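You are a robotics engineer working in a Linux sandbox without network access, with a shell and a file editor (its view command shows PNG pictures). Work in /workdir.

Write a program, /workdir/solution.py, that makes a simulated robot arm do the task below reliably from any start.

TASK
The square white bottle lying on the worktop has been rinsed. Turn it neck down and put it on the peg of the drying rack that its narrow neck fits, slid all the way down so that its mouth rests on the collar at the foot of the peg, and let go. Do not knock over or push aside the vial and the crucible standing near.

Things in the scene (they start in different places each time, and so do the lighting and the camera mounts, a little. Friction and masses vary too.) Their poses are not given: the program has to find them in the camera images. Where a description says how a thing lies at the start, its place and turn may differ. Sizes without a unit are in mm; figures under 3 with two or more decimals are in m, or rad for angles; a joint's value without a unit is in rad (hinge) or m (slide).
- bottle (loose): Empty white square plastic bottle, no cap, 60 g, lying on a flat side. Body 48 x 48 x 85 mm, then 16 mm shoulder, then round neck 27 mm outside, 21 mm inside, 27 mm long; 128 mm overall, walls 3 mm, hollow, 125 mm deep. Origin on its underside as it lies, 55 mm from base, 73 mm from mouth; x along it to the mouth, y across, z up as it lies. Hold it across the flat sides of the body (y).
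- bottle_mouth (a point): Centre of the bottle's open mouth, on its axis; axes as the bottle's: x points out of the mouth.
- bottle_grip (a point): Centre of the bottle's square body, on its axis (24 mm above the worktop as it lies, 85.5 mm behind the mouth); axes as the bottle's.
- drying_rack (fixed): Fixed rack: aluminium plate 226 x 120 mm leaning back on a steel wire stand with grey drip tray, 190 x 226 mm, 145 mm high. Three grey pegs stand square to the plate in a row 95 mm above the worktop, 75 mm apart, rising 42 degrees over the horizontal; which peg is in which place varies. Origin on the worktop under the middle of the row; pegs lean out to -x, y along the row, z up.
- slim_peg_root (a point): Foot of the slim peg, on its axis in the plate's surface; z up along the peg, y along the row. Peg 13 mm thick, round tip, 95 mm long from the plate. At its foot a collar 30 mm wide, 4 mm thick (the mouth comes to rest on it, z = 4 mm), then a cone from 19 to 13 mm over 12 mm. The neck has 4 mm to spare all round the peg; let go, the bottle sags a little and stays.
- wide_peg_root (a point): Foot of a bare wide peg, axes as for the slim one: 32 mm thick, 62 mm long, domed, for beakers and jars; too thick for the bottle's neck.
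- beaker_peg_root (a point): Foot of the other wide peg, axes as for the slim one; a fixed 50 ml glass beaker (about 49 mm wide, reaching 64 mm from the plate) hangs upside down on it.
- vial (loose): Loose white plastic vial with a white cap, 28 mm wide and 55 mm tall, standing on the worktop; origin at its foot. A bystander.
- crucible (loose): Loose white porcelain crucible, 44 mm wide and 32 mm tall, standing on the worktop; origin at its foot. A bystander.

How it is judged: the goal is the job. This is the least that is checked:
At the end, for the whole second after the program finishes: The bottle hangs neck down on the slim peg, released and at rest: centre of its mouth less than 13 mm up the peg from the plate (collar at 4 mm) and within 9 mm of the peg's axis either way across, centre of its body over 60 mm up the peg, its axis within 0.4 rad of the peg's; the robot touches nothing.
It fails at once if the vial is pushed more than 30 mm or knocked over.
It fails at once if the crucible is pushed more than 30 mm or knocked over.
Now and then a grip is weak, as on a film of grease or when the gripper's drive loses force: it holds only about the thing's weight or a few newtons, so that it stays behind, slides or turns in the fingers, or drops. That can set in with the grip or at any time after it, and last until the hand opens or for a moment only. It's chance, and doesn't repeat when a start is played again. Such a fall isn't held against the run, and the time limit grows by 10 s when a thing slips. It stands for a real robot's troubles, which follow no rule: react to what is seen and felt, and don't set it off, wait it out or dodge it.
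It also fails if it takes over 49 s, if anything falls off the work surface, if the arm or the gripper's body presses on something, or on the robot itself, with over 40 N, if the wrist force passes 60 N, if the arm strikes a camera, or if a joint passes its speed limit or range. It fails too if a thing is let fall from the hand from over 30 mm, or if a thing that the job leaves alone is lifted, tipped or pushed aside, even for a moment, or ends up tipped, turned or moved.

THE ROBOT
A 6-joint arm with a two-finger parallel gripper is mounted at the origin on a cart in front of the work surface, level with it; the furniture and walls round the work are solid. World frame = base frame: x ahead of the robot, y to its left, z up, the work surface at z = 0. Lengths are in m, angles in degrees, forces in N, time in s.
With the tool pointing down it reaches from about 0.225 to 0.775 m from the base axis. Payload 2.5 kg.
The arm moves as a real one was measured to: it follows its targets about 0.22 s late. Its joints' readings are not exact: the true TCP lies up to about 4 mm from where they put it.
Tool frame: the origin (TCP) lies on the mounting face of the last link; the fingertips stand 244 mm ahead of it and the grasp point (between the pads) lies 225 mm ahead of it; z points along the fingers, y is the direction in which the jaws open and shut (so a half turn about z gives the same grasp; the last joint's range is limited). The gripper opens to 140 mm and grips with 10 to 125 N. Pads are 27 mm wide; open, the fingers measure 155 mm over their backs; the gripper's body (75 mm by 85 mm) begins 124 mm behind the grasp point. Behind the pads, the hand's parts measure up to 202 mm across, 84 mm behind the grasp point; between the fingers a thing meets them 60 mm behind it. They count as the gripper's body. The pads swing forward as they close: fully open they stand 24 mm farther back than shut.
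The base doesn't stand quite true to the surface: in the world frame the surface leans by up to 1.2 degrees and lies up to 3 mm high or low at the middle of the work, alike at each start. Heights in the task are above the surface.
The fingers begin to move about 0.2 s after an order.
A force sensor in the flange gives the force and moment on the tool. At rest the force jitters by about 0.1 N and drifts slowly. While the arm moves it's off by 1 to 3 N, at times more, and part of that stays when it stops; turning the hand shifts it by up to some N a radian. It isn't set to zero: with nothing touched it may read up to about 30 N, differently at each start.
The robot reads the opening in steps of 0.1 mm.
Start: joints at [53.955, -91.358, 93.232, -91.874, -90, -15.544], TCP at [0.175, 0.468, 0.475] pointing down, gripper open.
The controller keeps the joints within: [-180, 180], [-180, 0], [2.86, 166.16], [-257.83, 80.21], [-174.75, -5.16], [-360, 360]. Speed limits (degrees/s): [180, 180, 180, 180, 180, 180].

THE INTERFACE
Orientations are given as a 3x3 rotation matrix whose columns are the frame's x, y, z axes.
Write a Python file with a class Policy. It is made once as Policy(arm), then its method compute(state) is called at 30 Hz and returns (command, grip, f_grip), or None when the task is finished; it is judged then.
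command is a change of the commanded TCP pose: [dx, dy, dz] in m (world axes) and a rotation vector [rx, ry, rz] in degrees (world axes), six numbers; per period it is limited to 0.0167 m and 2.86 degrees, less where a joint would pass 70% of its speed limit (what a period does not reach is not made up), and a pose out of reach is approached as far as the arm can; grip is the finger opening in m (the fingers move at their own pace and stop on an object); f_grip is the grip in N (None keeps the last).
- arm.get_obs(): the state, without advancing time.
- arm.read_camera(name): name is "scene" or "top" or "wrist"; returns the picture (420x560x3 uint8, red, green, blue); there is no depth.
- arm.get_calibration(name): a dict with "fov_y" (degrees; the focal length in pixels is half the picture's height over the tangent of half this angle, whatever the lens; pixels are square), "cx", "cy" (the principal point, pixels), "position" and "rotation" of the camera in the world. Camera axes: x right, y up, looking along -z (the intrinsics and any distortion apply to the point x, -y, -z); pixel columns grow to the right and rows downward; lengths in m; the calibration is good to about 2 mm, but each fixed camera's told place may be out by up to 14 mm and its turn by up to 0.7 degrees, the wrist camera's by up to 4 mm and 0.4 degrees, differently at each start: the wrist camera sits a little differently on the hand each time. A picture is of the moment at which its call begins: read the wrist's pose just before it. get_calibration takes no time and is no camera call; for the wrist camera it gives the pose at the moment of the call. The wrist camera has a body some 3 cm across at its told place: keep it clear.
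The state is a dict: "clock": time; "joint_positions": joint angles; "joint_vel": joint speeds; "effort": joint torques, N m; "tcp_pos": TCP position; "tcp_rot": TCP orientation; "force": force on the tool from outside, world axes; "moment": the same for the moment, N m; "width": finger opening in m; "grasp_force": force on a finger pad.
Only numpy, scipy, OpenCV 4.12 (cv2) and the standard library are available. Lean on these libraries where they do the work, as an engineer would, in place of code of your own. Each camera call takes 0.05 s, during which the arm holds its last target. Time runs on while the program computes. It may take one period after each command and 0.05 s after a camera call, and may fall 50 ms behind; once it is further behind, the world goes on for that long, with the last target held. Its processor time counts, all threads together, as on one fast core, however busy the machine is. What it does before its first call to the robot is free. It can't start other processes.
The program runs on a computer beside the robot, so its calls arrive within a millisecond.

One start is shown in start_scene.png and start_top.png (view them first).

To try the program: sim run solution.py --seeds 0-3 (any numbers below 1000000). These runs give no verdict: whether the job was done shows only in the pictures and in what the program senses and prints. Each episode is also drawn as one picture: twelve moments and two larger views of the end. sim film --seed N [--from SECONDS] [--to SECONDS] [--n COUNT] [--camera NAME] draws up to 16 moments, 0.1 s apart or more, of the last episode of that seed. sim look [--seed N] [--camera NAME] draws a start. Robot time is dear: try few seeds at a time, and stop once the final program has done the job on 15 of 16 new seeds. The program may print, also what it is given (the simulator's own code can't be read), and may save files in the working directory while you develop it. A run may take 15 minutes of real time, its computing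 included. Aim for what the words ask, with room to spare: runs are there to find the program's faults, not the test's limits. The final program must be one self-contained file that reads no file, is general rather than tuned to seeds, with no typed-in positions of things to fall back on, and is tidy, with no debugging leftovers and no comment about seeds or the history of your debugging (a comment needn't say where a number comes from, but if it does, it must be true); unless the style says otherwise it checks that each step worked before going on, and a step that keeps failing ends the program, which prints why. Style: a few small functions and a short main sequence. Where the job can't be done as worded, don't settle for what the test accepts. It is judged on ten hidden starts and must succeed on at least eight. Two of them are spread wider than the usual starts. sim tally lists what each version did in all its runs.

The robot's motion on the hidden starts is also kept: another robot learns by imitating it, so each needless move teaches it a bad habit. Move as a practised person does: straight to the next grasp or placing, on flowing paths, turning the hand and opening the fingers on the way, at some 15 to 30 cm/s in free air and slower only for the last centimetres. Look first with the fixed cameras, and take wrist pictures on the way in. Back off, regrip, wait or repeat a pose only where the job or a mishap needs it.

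View /workdir/start_scene.png

View /workdir/start_top.png

```bash
cd /workdir; ls -la; sim --help; nproc; python3 -c "import cv2,scipy,sys;print(cv2.__version__,scipy.__version__,sys.version)"; python3 -c "import matplotlib"
```

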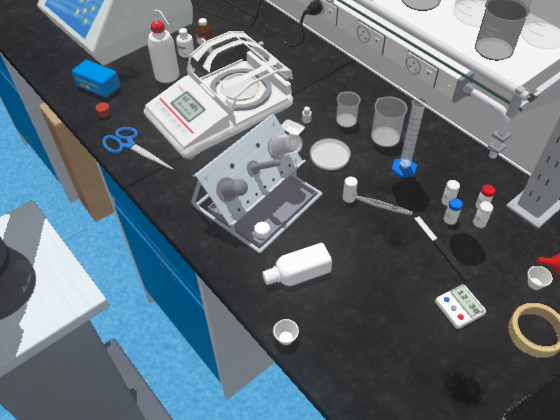

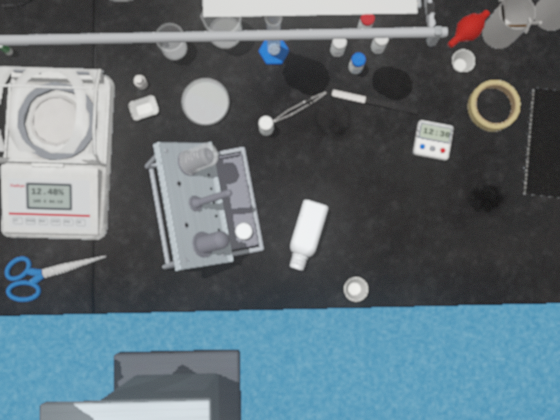

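```text
total 668
drwxr-xr-x  3 agent agent   4096 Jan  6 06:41 .
drwxr-xr-x 23 root  root    4096 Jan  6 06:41 ..
drwxr-xr-x  2 agent agent   4096 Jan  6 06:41 pics
-rw-r--r--  1 agent agent 345768 Jan  1  1970 start_scene.png
-rw-r--r--  1 agent agent 320054 Jan  1  1970 start_top.png
usage: sim [-h] {run,look,film,tally} ...

positional arguments:
  {run,look,film,tally}

options:
  -h, --help            show this help message and exit
4
4.12.0 1.16.1 3.13.15 (main, Aug  5 2026, 12:25:43) [GCC 15.3.0]
Traceback (most recent call last):
  File "<string>", line 1, in <module>
    import matplotlib
ModuleNotFoundError: No module named 'matplotlib'
```

```bash
cd /workdir; for c in run look film tally; do sim $c --help; done; ls pics; sim tally; for s in 0 1; do sim look --seed $s; done; ls pics
```

```text
usage: sim run [-h] [--seeds SEEDS] [--film] program

positional arguments:
  program

options:
  -h, --help     show this help message and exit
  --seeds SEEDS
  --film
usage: sim look [-h] [--seed SEED] [--camera CAMERA]

options:
  -h, --help       show this help message and exit
  --seed SEED
  --camera CAMERA
usage: sim film [-h] [--seed SEED] [--from START] [--to STOP] [--n N]
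                [--camera CAMERA]

options:
  -h, --help       show this help message and exit
  --seed SEED
  --from START
  --to STOP
  --n N
  --camera CAMERA
usage: sim tally [-h] [program]

positional arguments:
  program

options:
  -h, --help  show this help message and exit
no runs yet
picture: /workdir/pics/look_1.png
picture: /workdir/pics/look_2.png
look_1.png
look_2.png
```

View /workdir/pics/look_1.png

View /workdir/pics/look_2.png

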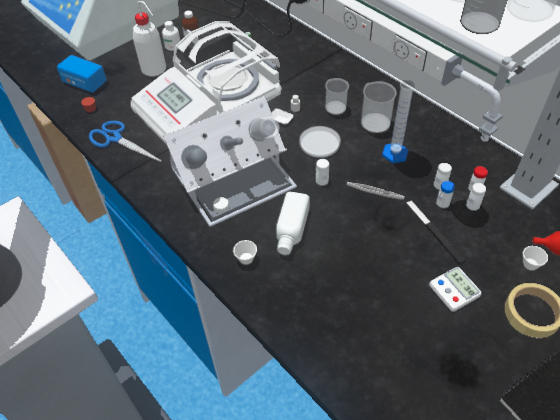

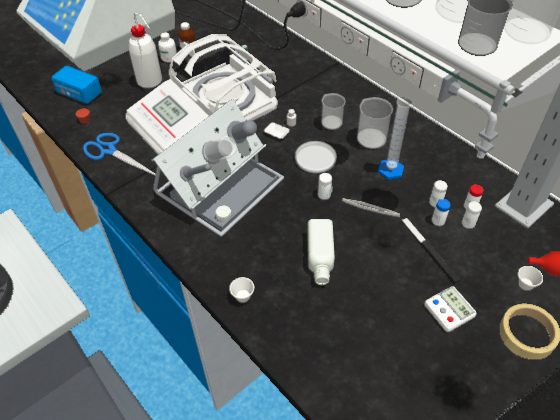

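```bash
cd /workdir; mkdir -p d; cat > probe.py <<'E'
import numpy as np, cv2, pickle, time, os
class Policy:
    def __init__(s, arm): s.arm=arm
    def compute(s, st):
        out={'st':st}
        for n in ('scene','top','wrist'):
            c=s.arm.get_calibration(n); out[n]=(c,s.arm.read_camera(n)); print(n,c)
        print(st)
        k=len([f for f in os.listdir('d') if f.startswith('p')])
        pickle.dump(out,open(f'd/p{k}.pkl','wb'))
        return None
E
sim run probe.py --seeds 0; ls d pics
for s in 2 3 4 5 6 7 8 9 10 11 12 13; do sim look --seed $s --camera top; done
```

```text
seed 0: ran (1.45 s)
  peaks (forces smoothed over 0.04 s; joint_speed as a share of its limit): {'wrist_N': 0.02, 'joint_speed': 0.0}
  printed:
    scene {'fov_y': 40.31723064688031, 'cx': 287.3269598409664, 'cy': 207.75747778128937, 'position': array([ 0.04510459, -0.8225164 ,  0.9051476 ]), 'rotation': array([[ 0.74138682,  0.52182196, -0.42195666],
           [-0.67081467,  0.55865684, -0.4877604 ],
           [-0.01879511,  0.64467385,  0.76422665]])}
    top {'fov_y': 32.30959112852202, 'cx': 282.0244293047343, 'cy': 205.94046275465752, 'position': array([ 0.39795877, -0.27038679,  1.39791925]), 'rotation': array([[-3.02022984e-03,  9.95072322e-01, -9.91057655e-02],
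           [-9.99995436e-01, -3.01268296e-03,  2.25805568e-04],
           [-7.38813796e-05,  9.91059952e-02,  9.95076880e-01]])}
    wrist {'fov_y': 59.52664640748817, 'cx': 279.61041903577365, 'cy': 212.04104610605495, 'position': array([0.18285479, 0.53687047, 0.45581986]), 'rotation': array([[ 9.36385583e-01,  3.43597398e-01,  7.15742148e-02],
           [-3.50972911e-01,  9.16844706e-01,  1.90299238e-01],
           [-2.36117066e-04, -2.03314073e-01,  9.79113544e-01]])}
    {'clock': 0.0, 'joint_positions': array([ 53.95406047, -91.35880798,  93.23444262, -91.8730949 ,
           -90.00021046, -15.54824109]), 'joint_vel': array([ 0.03787395, -0.04648739, -0.17606509,  0.02667548, -0.13538457,
            0.01996217]), 'effort': array([ 3.95942924e-01, -2.29705618e+01, -2.36878642e+01, -2.63006528e+00,
            1.25589699e-02,  2.68956592e-03]), 'tcp_pos': array([0.17510805, 0.46833217, 0.47507984]), 'tcp_rot': array([[ 3.50169754e-01,  9.36686256e-01, -2.31134280e-05],
           [ 9.36686255e-01, -3.50169755e-01, -3.80016661e-05],
           [-4.36892618e-05, -8.34299621e-06, -9.99999999e-01]]), 'force': array([ 2.92054541,  5.37719979, -8.99174909]), 'moment': array([ 0.13210322, -0.16895071, -0.05739732]), 'grasp_force': 0.0, 'width': 0.140052}
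1 run
d:
p0.pkl

pics:
look_1.png
look_2.png
picture: /workdir/pics/look_3.png
picture: /workdir/pics/look_4.png
picture: /workdir/pics/look_5.png
picture: /workdir/pics/look_6.png
picture: /workdir/pics/look_7.png
picture: /workdir/pics/look_8.png
picture: /workdir/pics/look_9.png
picture: /workdir/pics/look_10.png
picture: /workdir/pics/look_11.png
picture: /workdir/pics/look_12.png
picture: /workdir/pics/look_13.png
picture: /workdir/pics/look_14.png
```

```bash
cd /workdir; for s in 2 3 4 5 6 7 8 9 10 11 12 13; do sim look --seed $s --camera scene >/dev/null; done; python3 -c "
import cv2,numpy as np,pickle
for nm,o in (('t',3),('s',15)):
  I=[cv2.imread(f'pics/look_{i}.png') for i in range(o,o+12)]
  cv2.imwrite(f'd/m{nm}.png',np.vstack([np.hstack(I[i:i+3]) for i in range(0,12,3)]))
p=pickle.load(open('d/p0.pkl','rb'))
cv2.imwrite('d/m0.png',np.hstack([p[n][1][...,::-1] for n in ('scene','top','wrist')]))
"
```

View /workdir/d/mt.png

View /workdir/d/ms.png

View /workdir/d/m0.png

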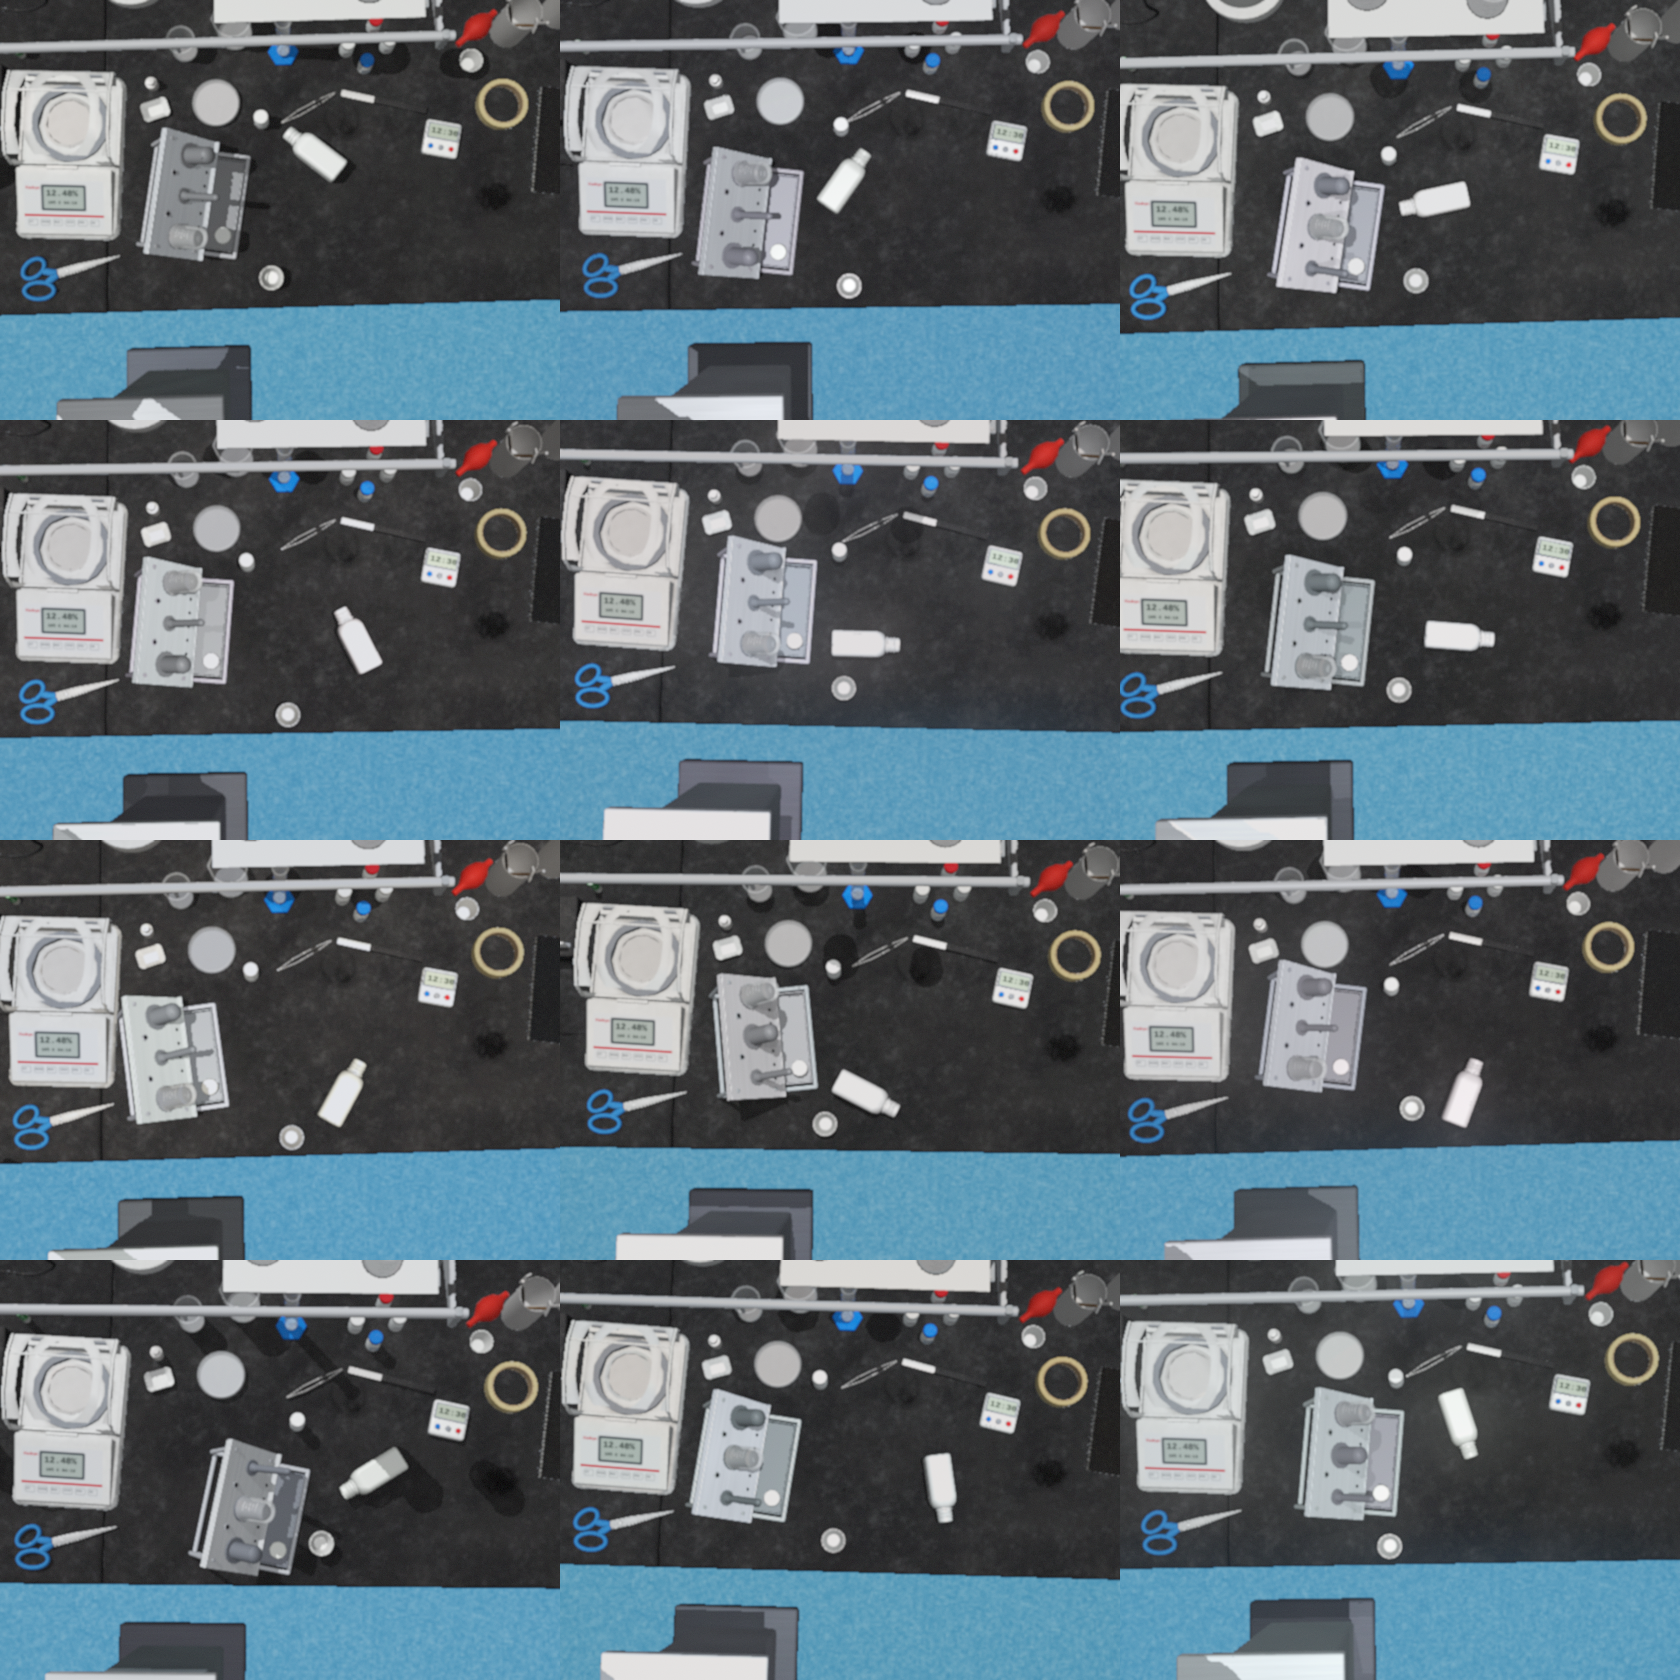

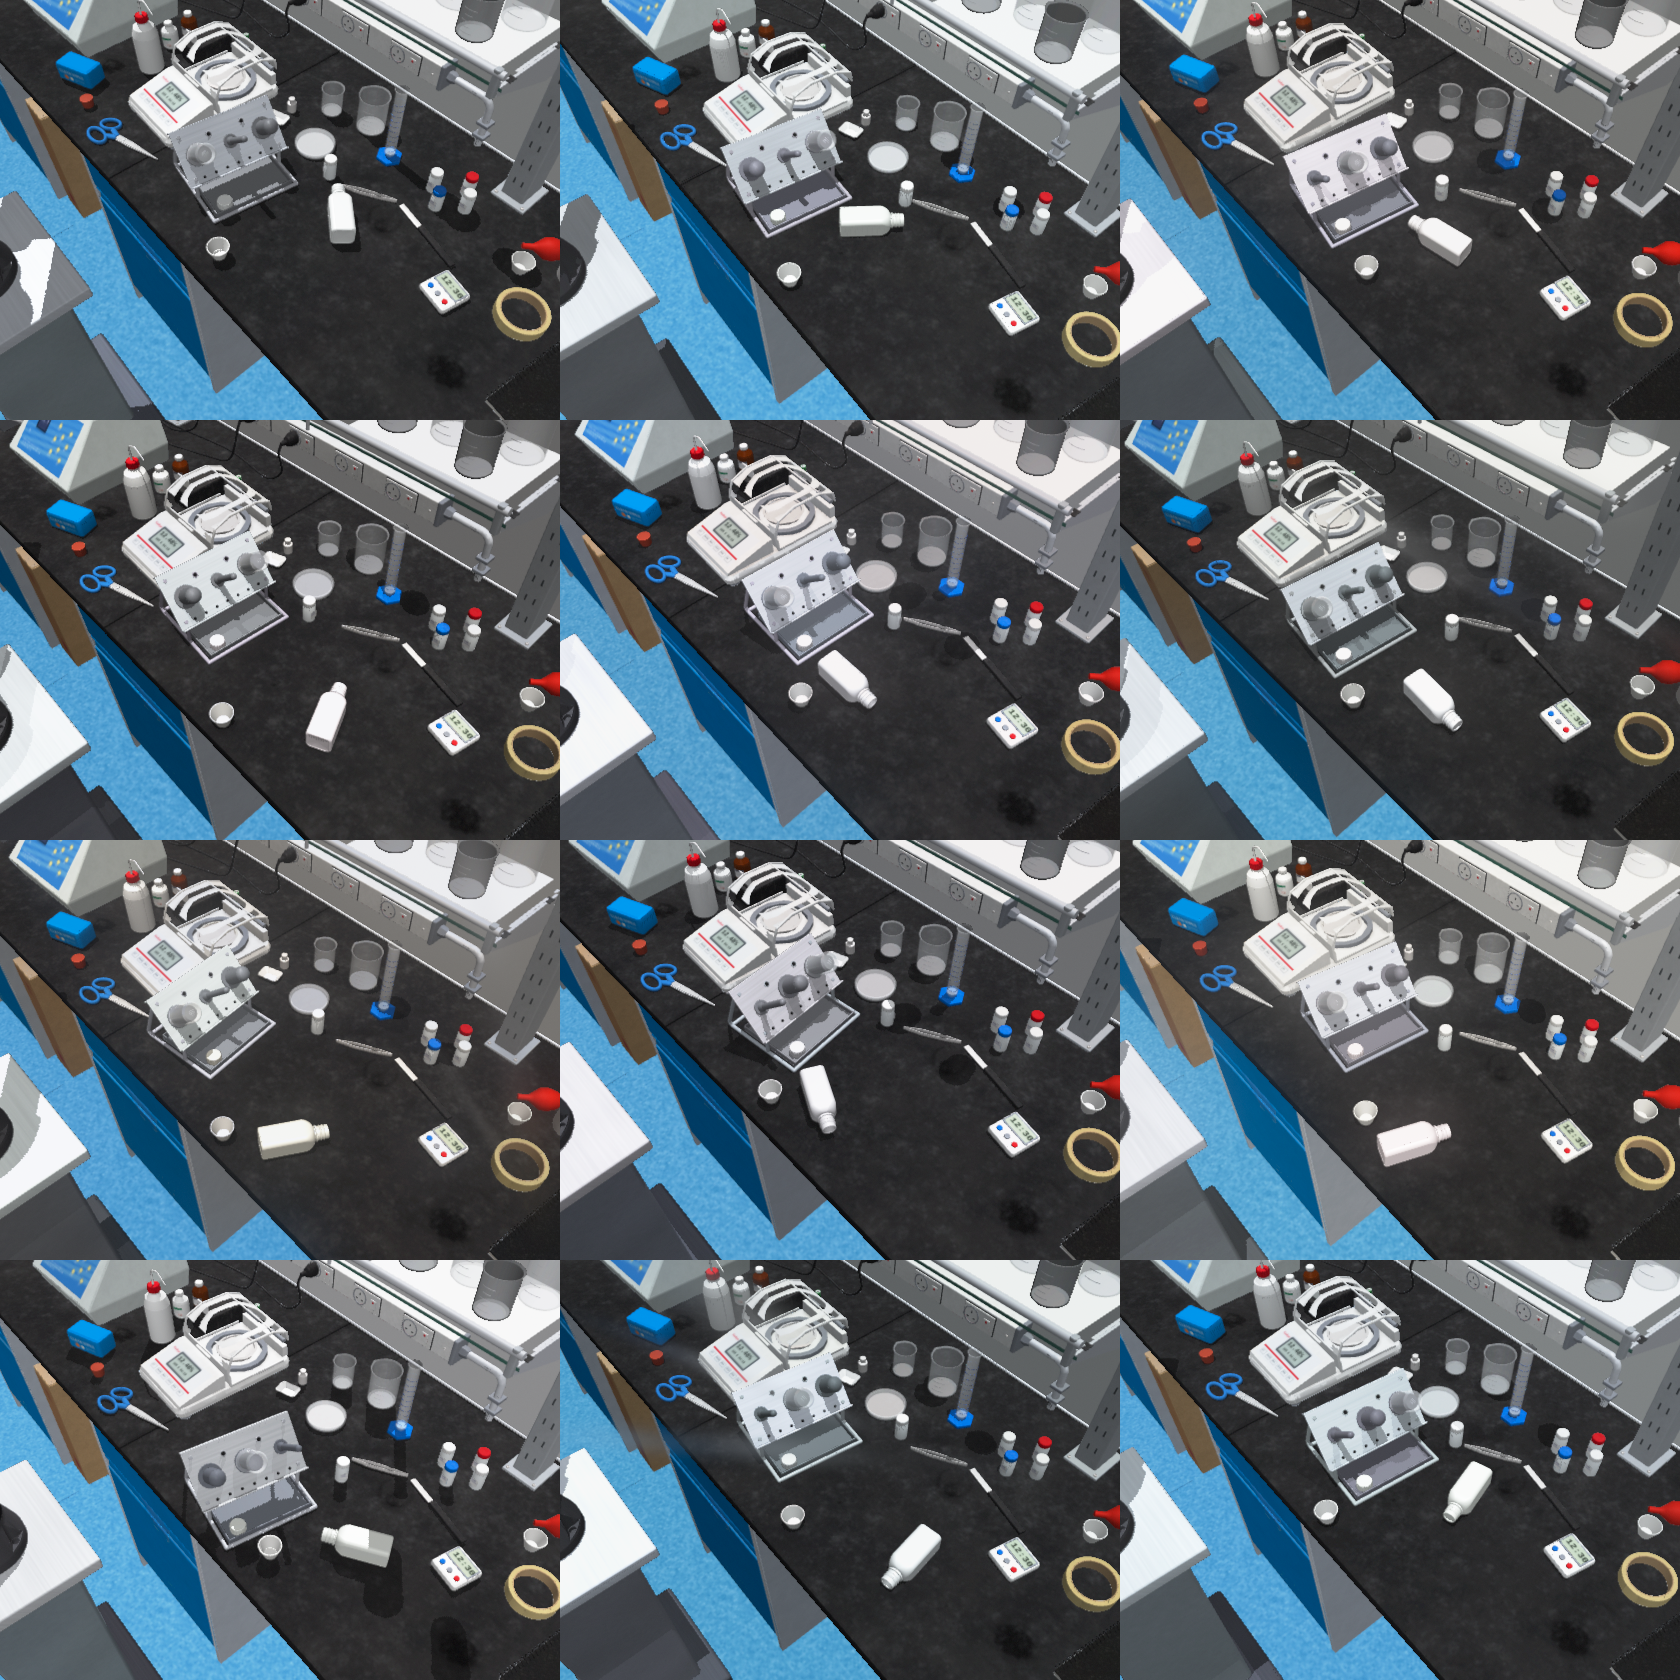

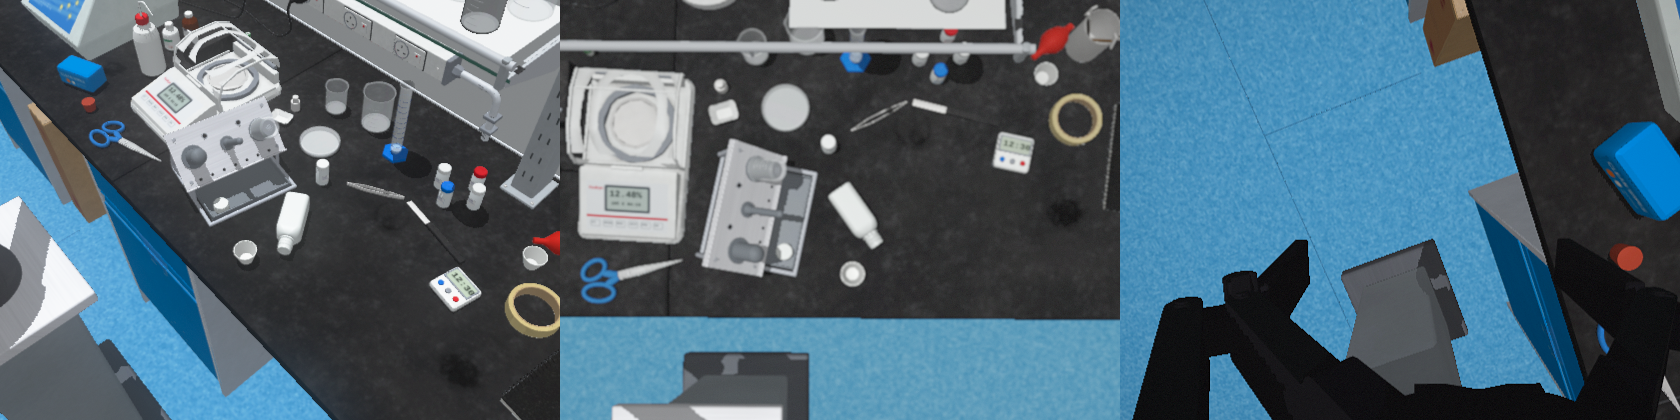

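```bash
cd /workdir; cat > u.py <<'E'
import numpy as np, cv2, pickle
def K(c): return 210/np.tan(np.radians(c['fov_y'])/2)
def proj(c,P):
    q=(np.asarray(P,float)-c['position'])@c['rotation']; f=K(c)
    return np.stack([c['cx']+f*q[...,0]/-q[...,2], c['cy']-f*q[...,1]/-q[...,2]],-1)
def ray(c,u,v):
    f=K(c); d=c['rotation']@np.array([(u-c['cx'])/f,-(v-c['cy'])/f,-1]); return d/np.linalg.norm(d)
def onz(c,u,v,z):
    d=ray(c,u,v); return c['position']+d*(z-c['position'][2])/d[2]
def tri(obs):
    A=0;b=0
    for c,u,v in obs:
        d=ray(c,u,v);M=np.eye(3)-np.outer(d,d);A=A+M;b=b+M@c['position']
    return np.linalg.solve(A,b)
E
python3 -c "
from u import *
p=pickle.load(open('d/p0.pkl','rb'));t=p['top'][0];s=p['scene'][0]
print('base',onz(t,278,188,.024),'mouth',onz(t,315,246,.024),'root',onz(t,188,209,.095),'tip',onz(t,224,215,.158),onz(t,207,166,.11),onz(t,184,250,.11))
print('vial',onz(t,268,144,.05),'cruc',onz(t,292,273,.03))
print('shelf corner',tri([(t,446,27),(s,545,85)]), 'rail',tri([(t,472,48),(s,520,100)]))
for z in (.2,.25,.3,.35,.4): 
  a=onz(t,100,46,z);b=onz(t,470,48,z);print(z,a,b,proj(s,a),proj(s,b))
print('wash',onz(s,155,72,0), onz(s,142,15,.17))
"; python3 -c "
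import cv2
a=cv2.imread('pics/look_18.png');cv2.imwrite('d/z.png',cv2.resize(a,None,fx=2.5,fy=2.5,interpolation=cv2.INTER_CUBIC))"
```

View /workdir/d/z.png

```text
base [ 0.56924117 -0.26311892  0.024     ] mouth [ 0.45835429 -0.33292745  0.024     ] root [ 0.52268743 -0.10091649  0.095     ] tip [ 0.50612239 -0.17101289  0.158     ] [ 0.59869355 -0.13621388  0.11      ] [ 0.44818236 -0.09648779  0.11      ]
vial [ 0.64959265 -0.24461745  0.05      ] cruc [ 0.40751947 -0.28905793  0.03      ]
shelf corner [ 0.78797778 -0.53782965  0.34358225] rail [ 0.7355502  -0.55237155  0.3576397 ]
0.2 [0.79110945 0.03757689 0.2       ] [ 0.78570902 -0.59053452  0.2       ] [282.55020421  21.21588992] [528.53242866 171.30084277]
0.25 [0.77469972 0.02472279 0.25      ] [ 0.76952469 -0.57717186  0.25      ] [280.25030456   5.64695056] [525.03665539 150.47785835]
0.3 [0.75828999 0.01186868 0.3       ] [ 0.75334037 -0.5638092   0.3       ] [277.74837379 -11.2896182 ] [521.23740915 127.84720149]
0.35 [ 0.74188026 -0.00098543  0.35      ] [ 0.73715605 -0.55044655  0.35      ] [275.01656828 -29.78230085] [517.09337945 103.16280147]
0.4 [ 0.72547052 -0.01383954  0.4       ] [ 0.72097172 -0.53708389  0.4       ] [272.02168158 -50.05588515] [512.55540154  76.1318026 ]
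wash [ 6.03354134e-01  3.34145860e-01 -1.11022302e-16] [0.60023308 0.32508597 0.17      ]
```

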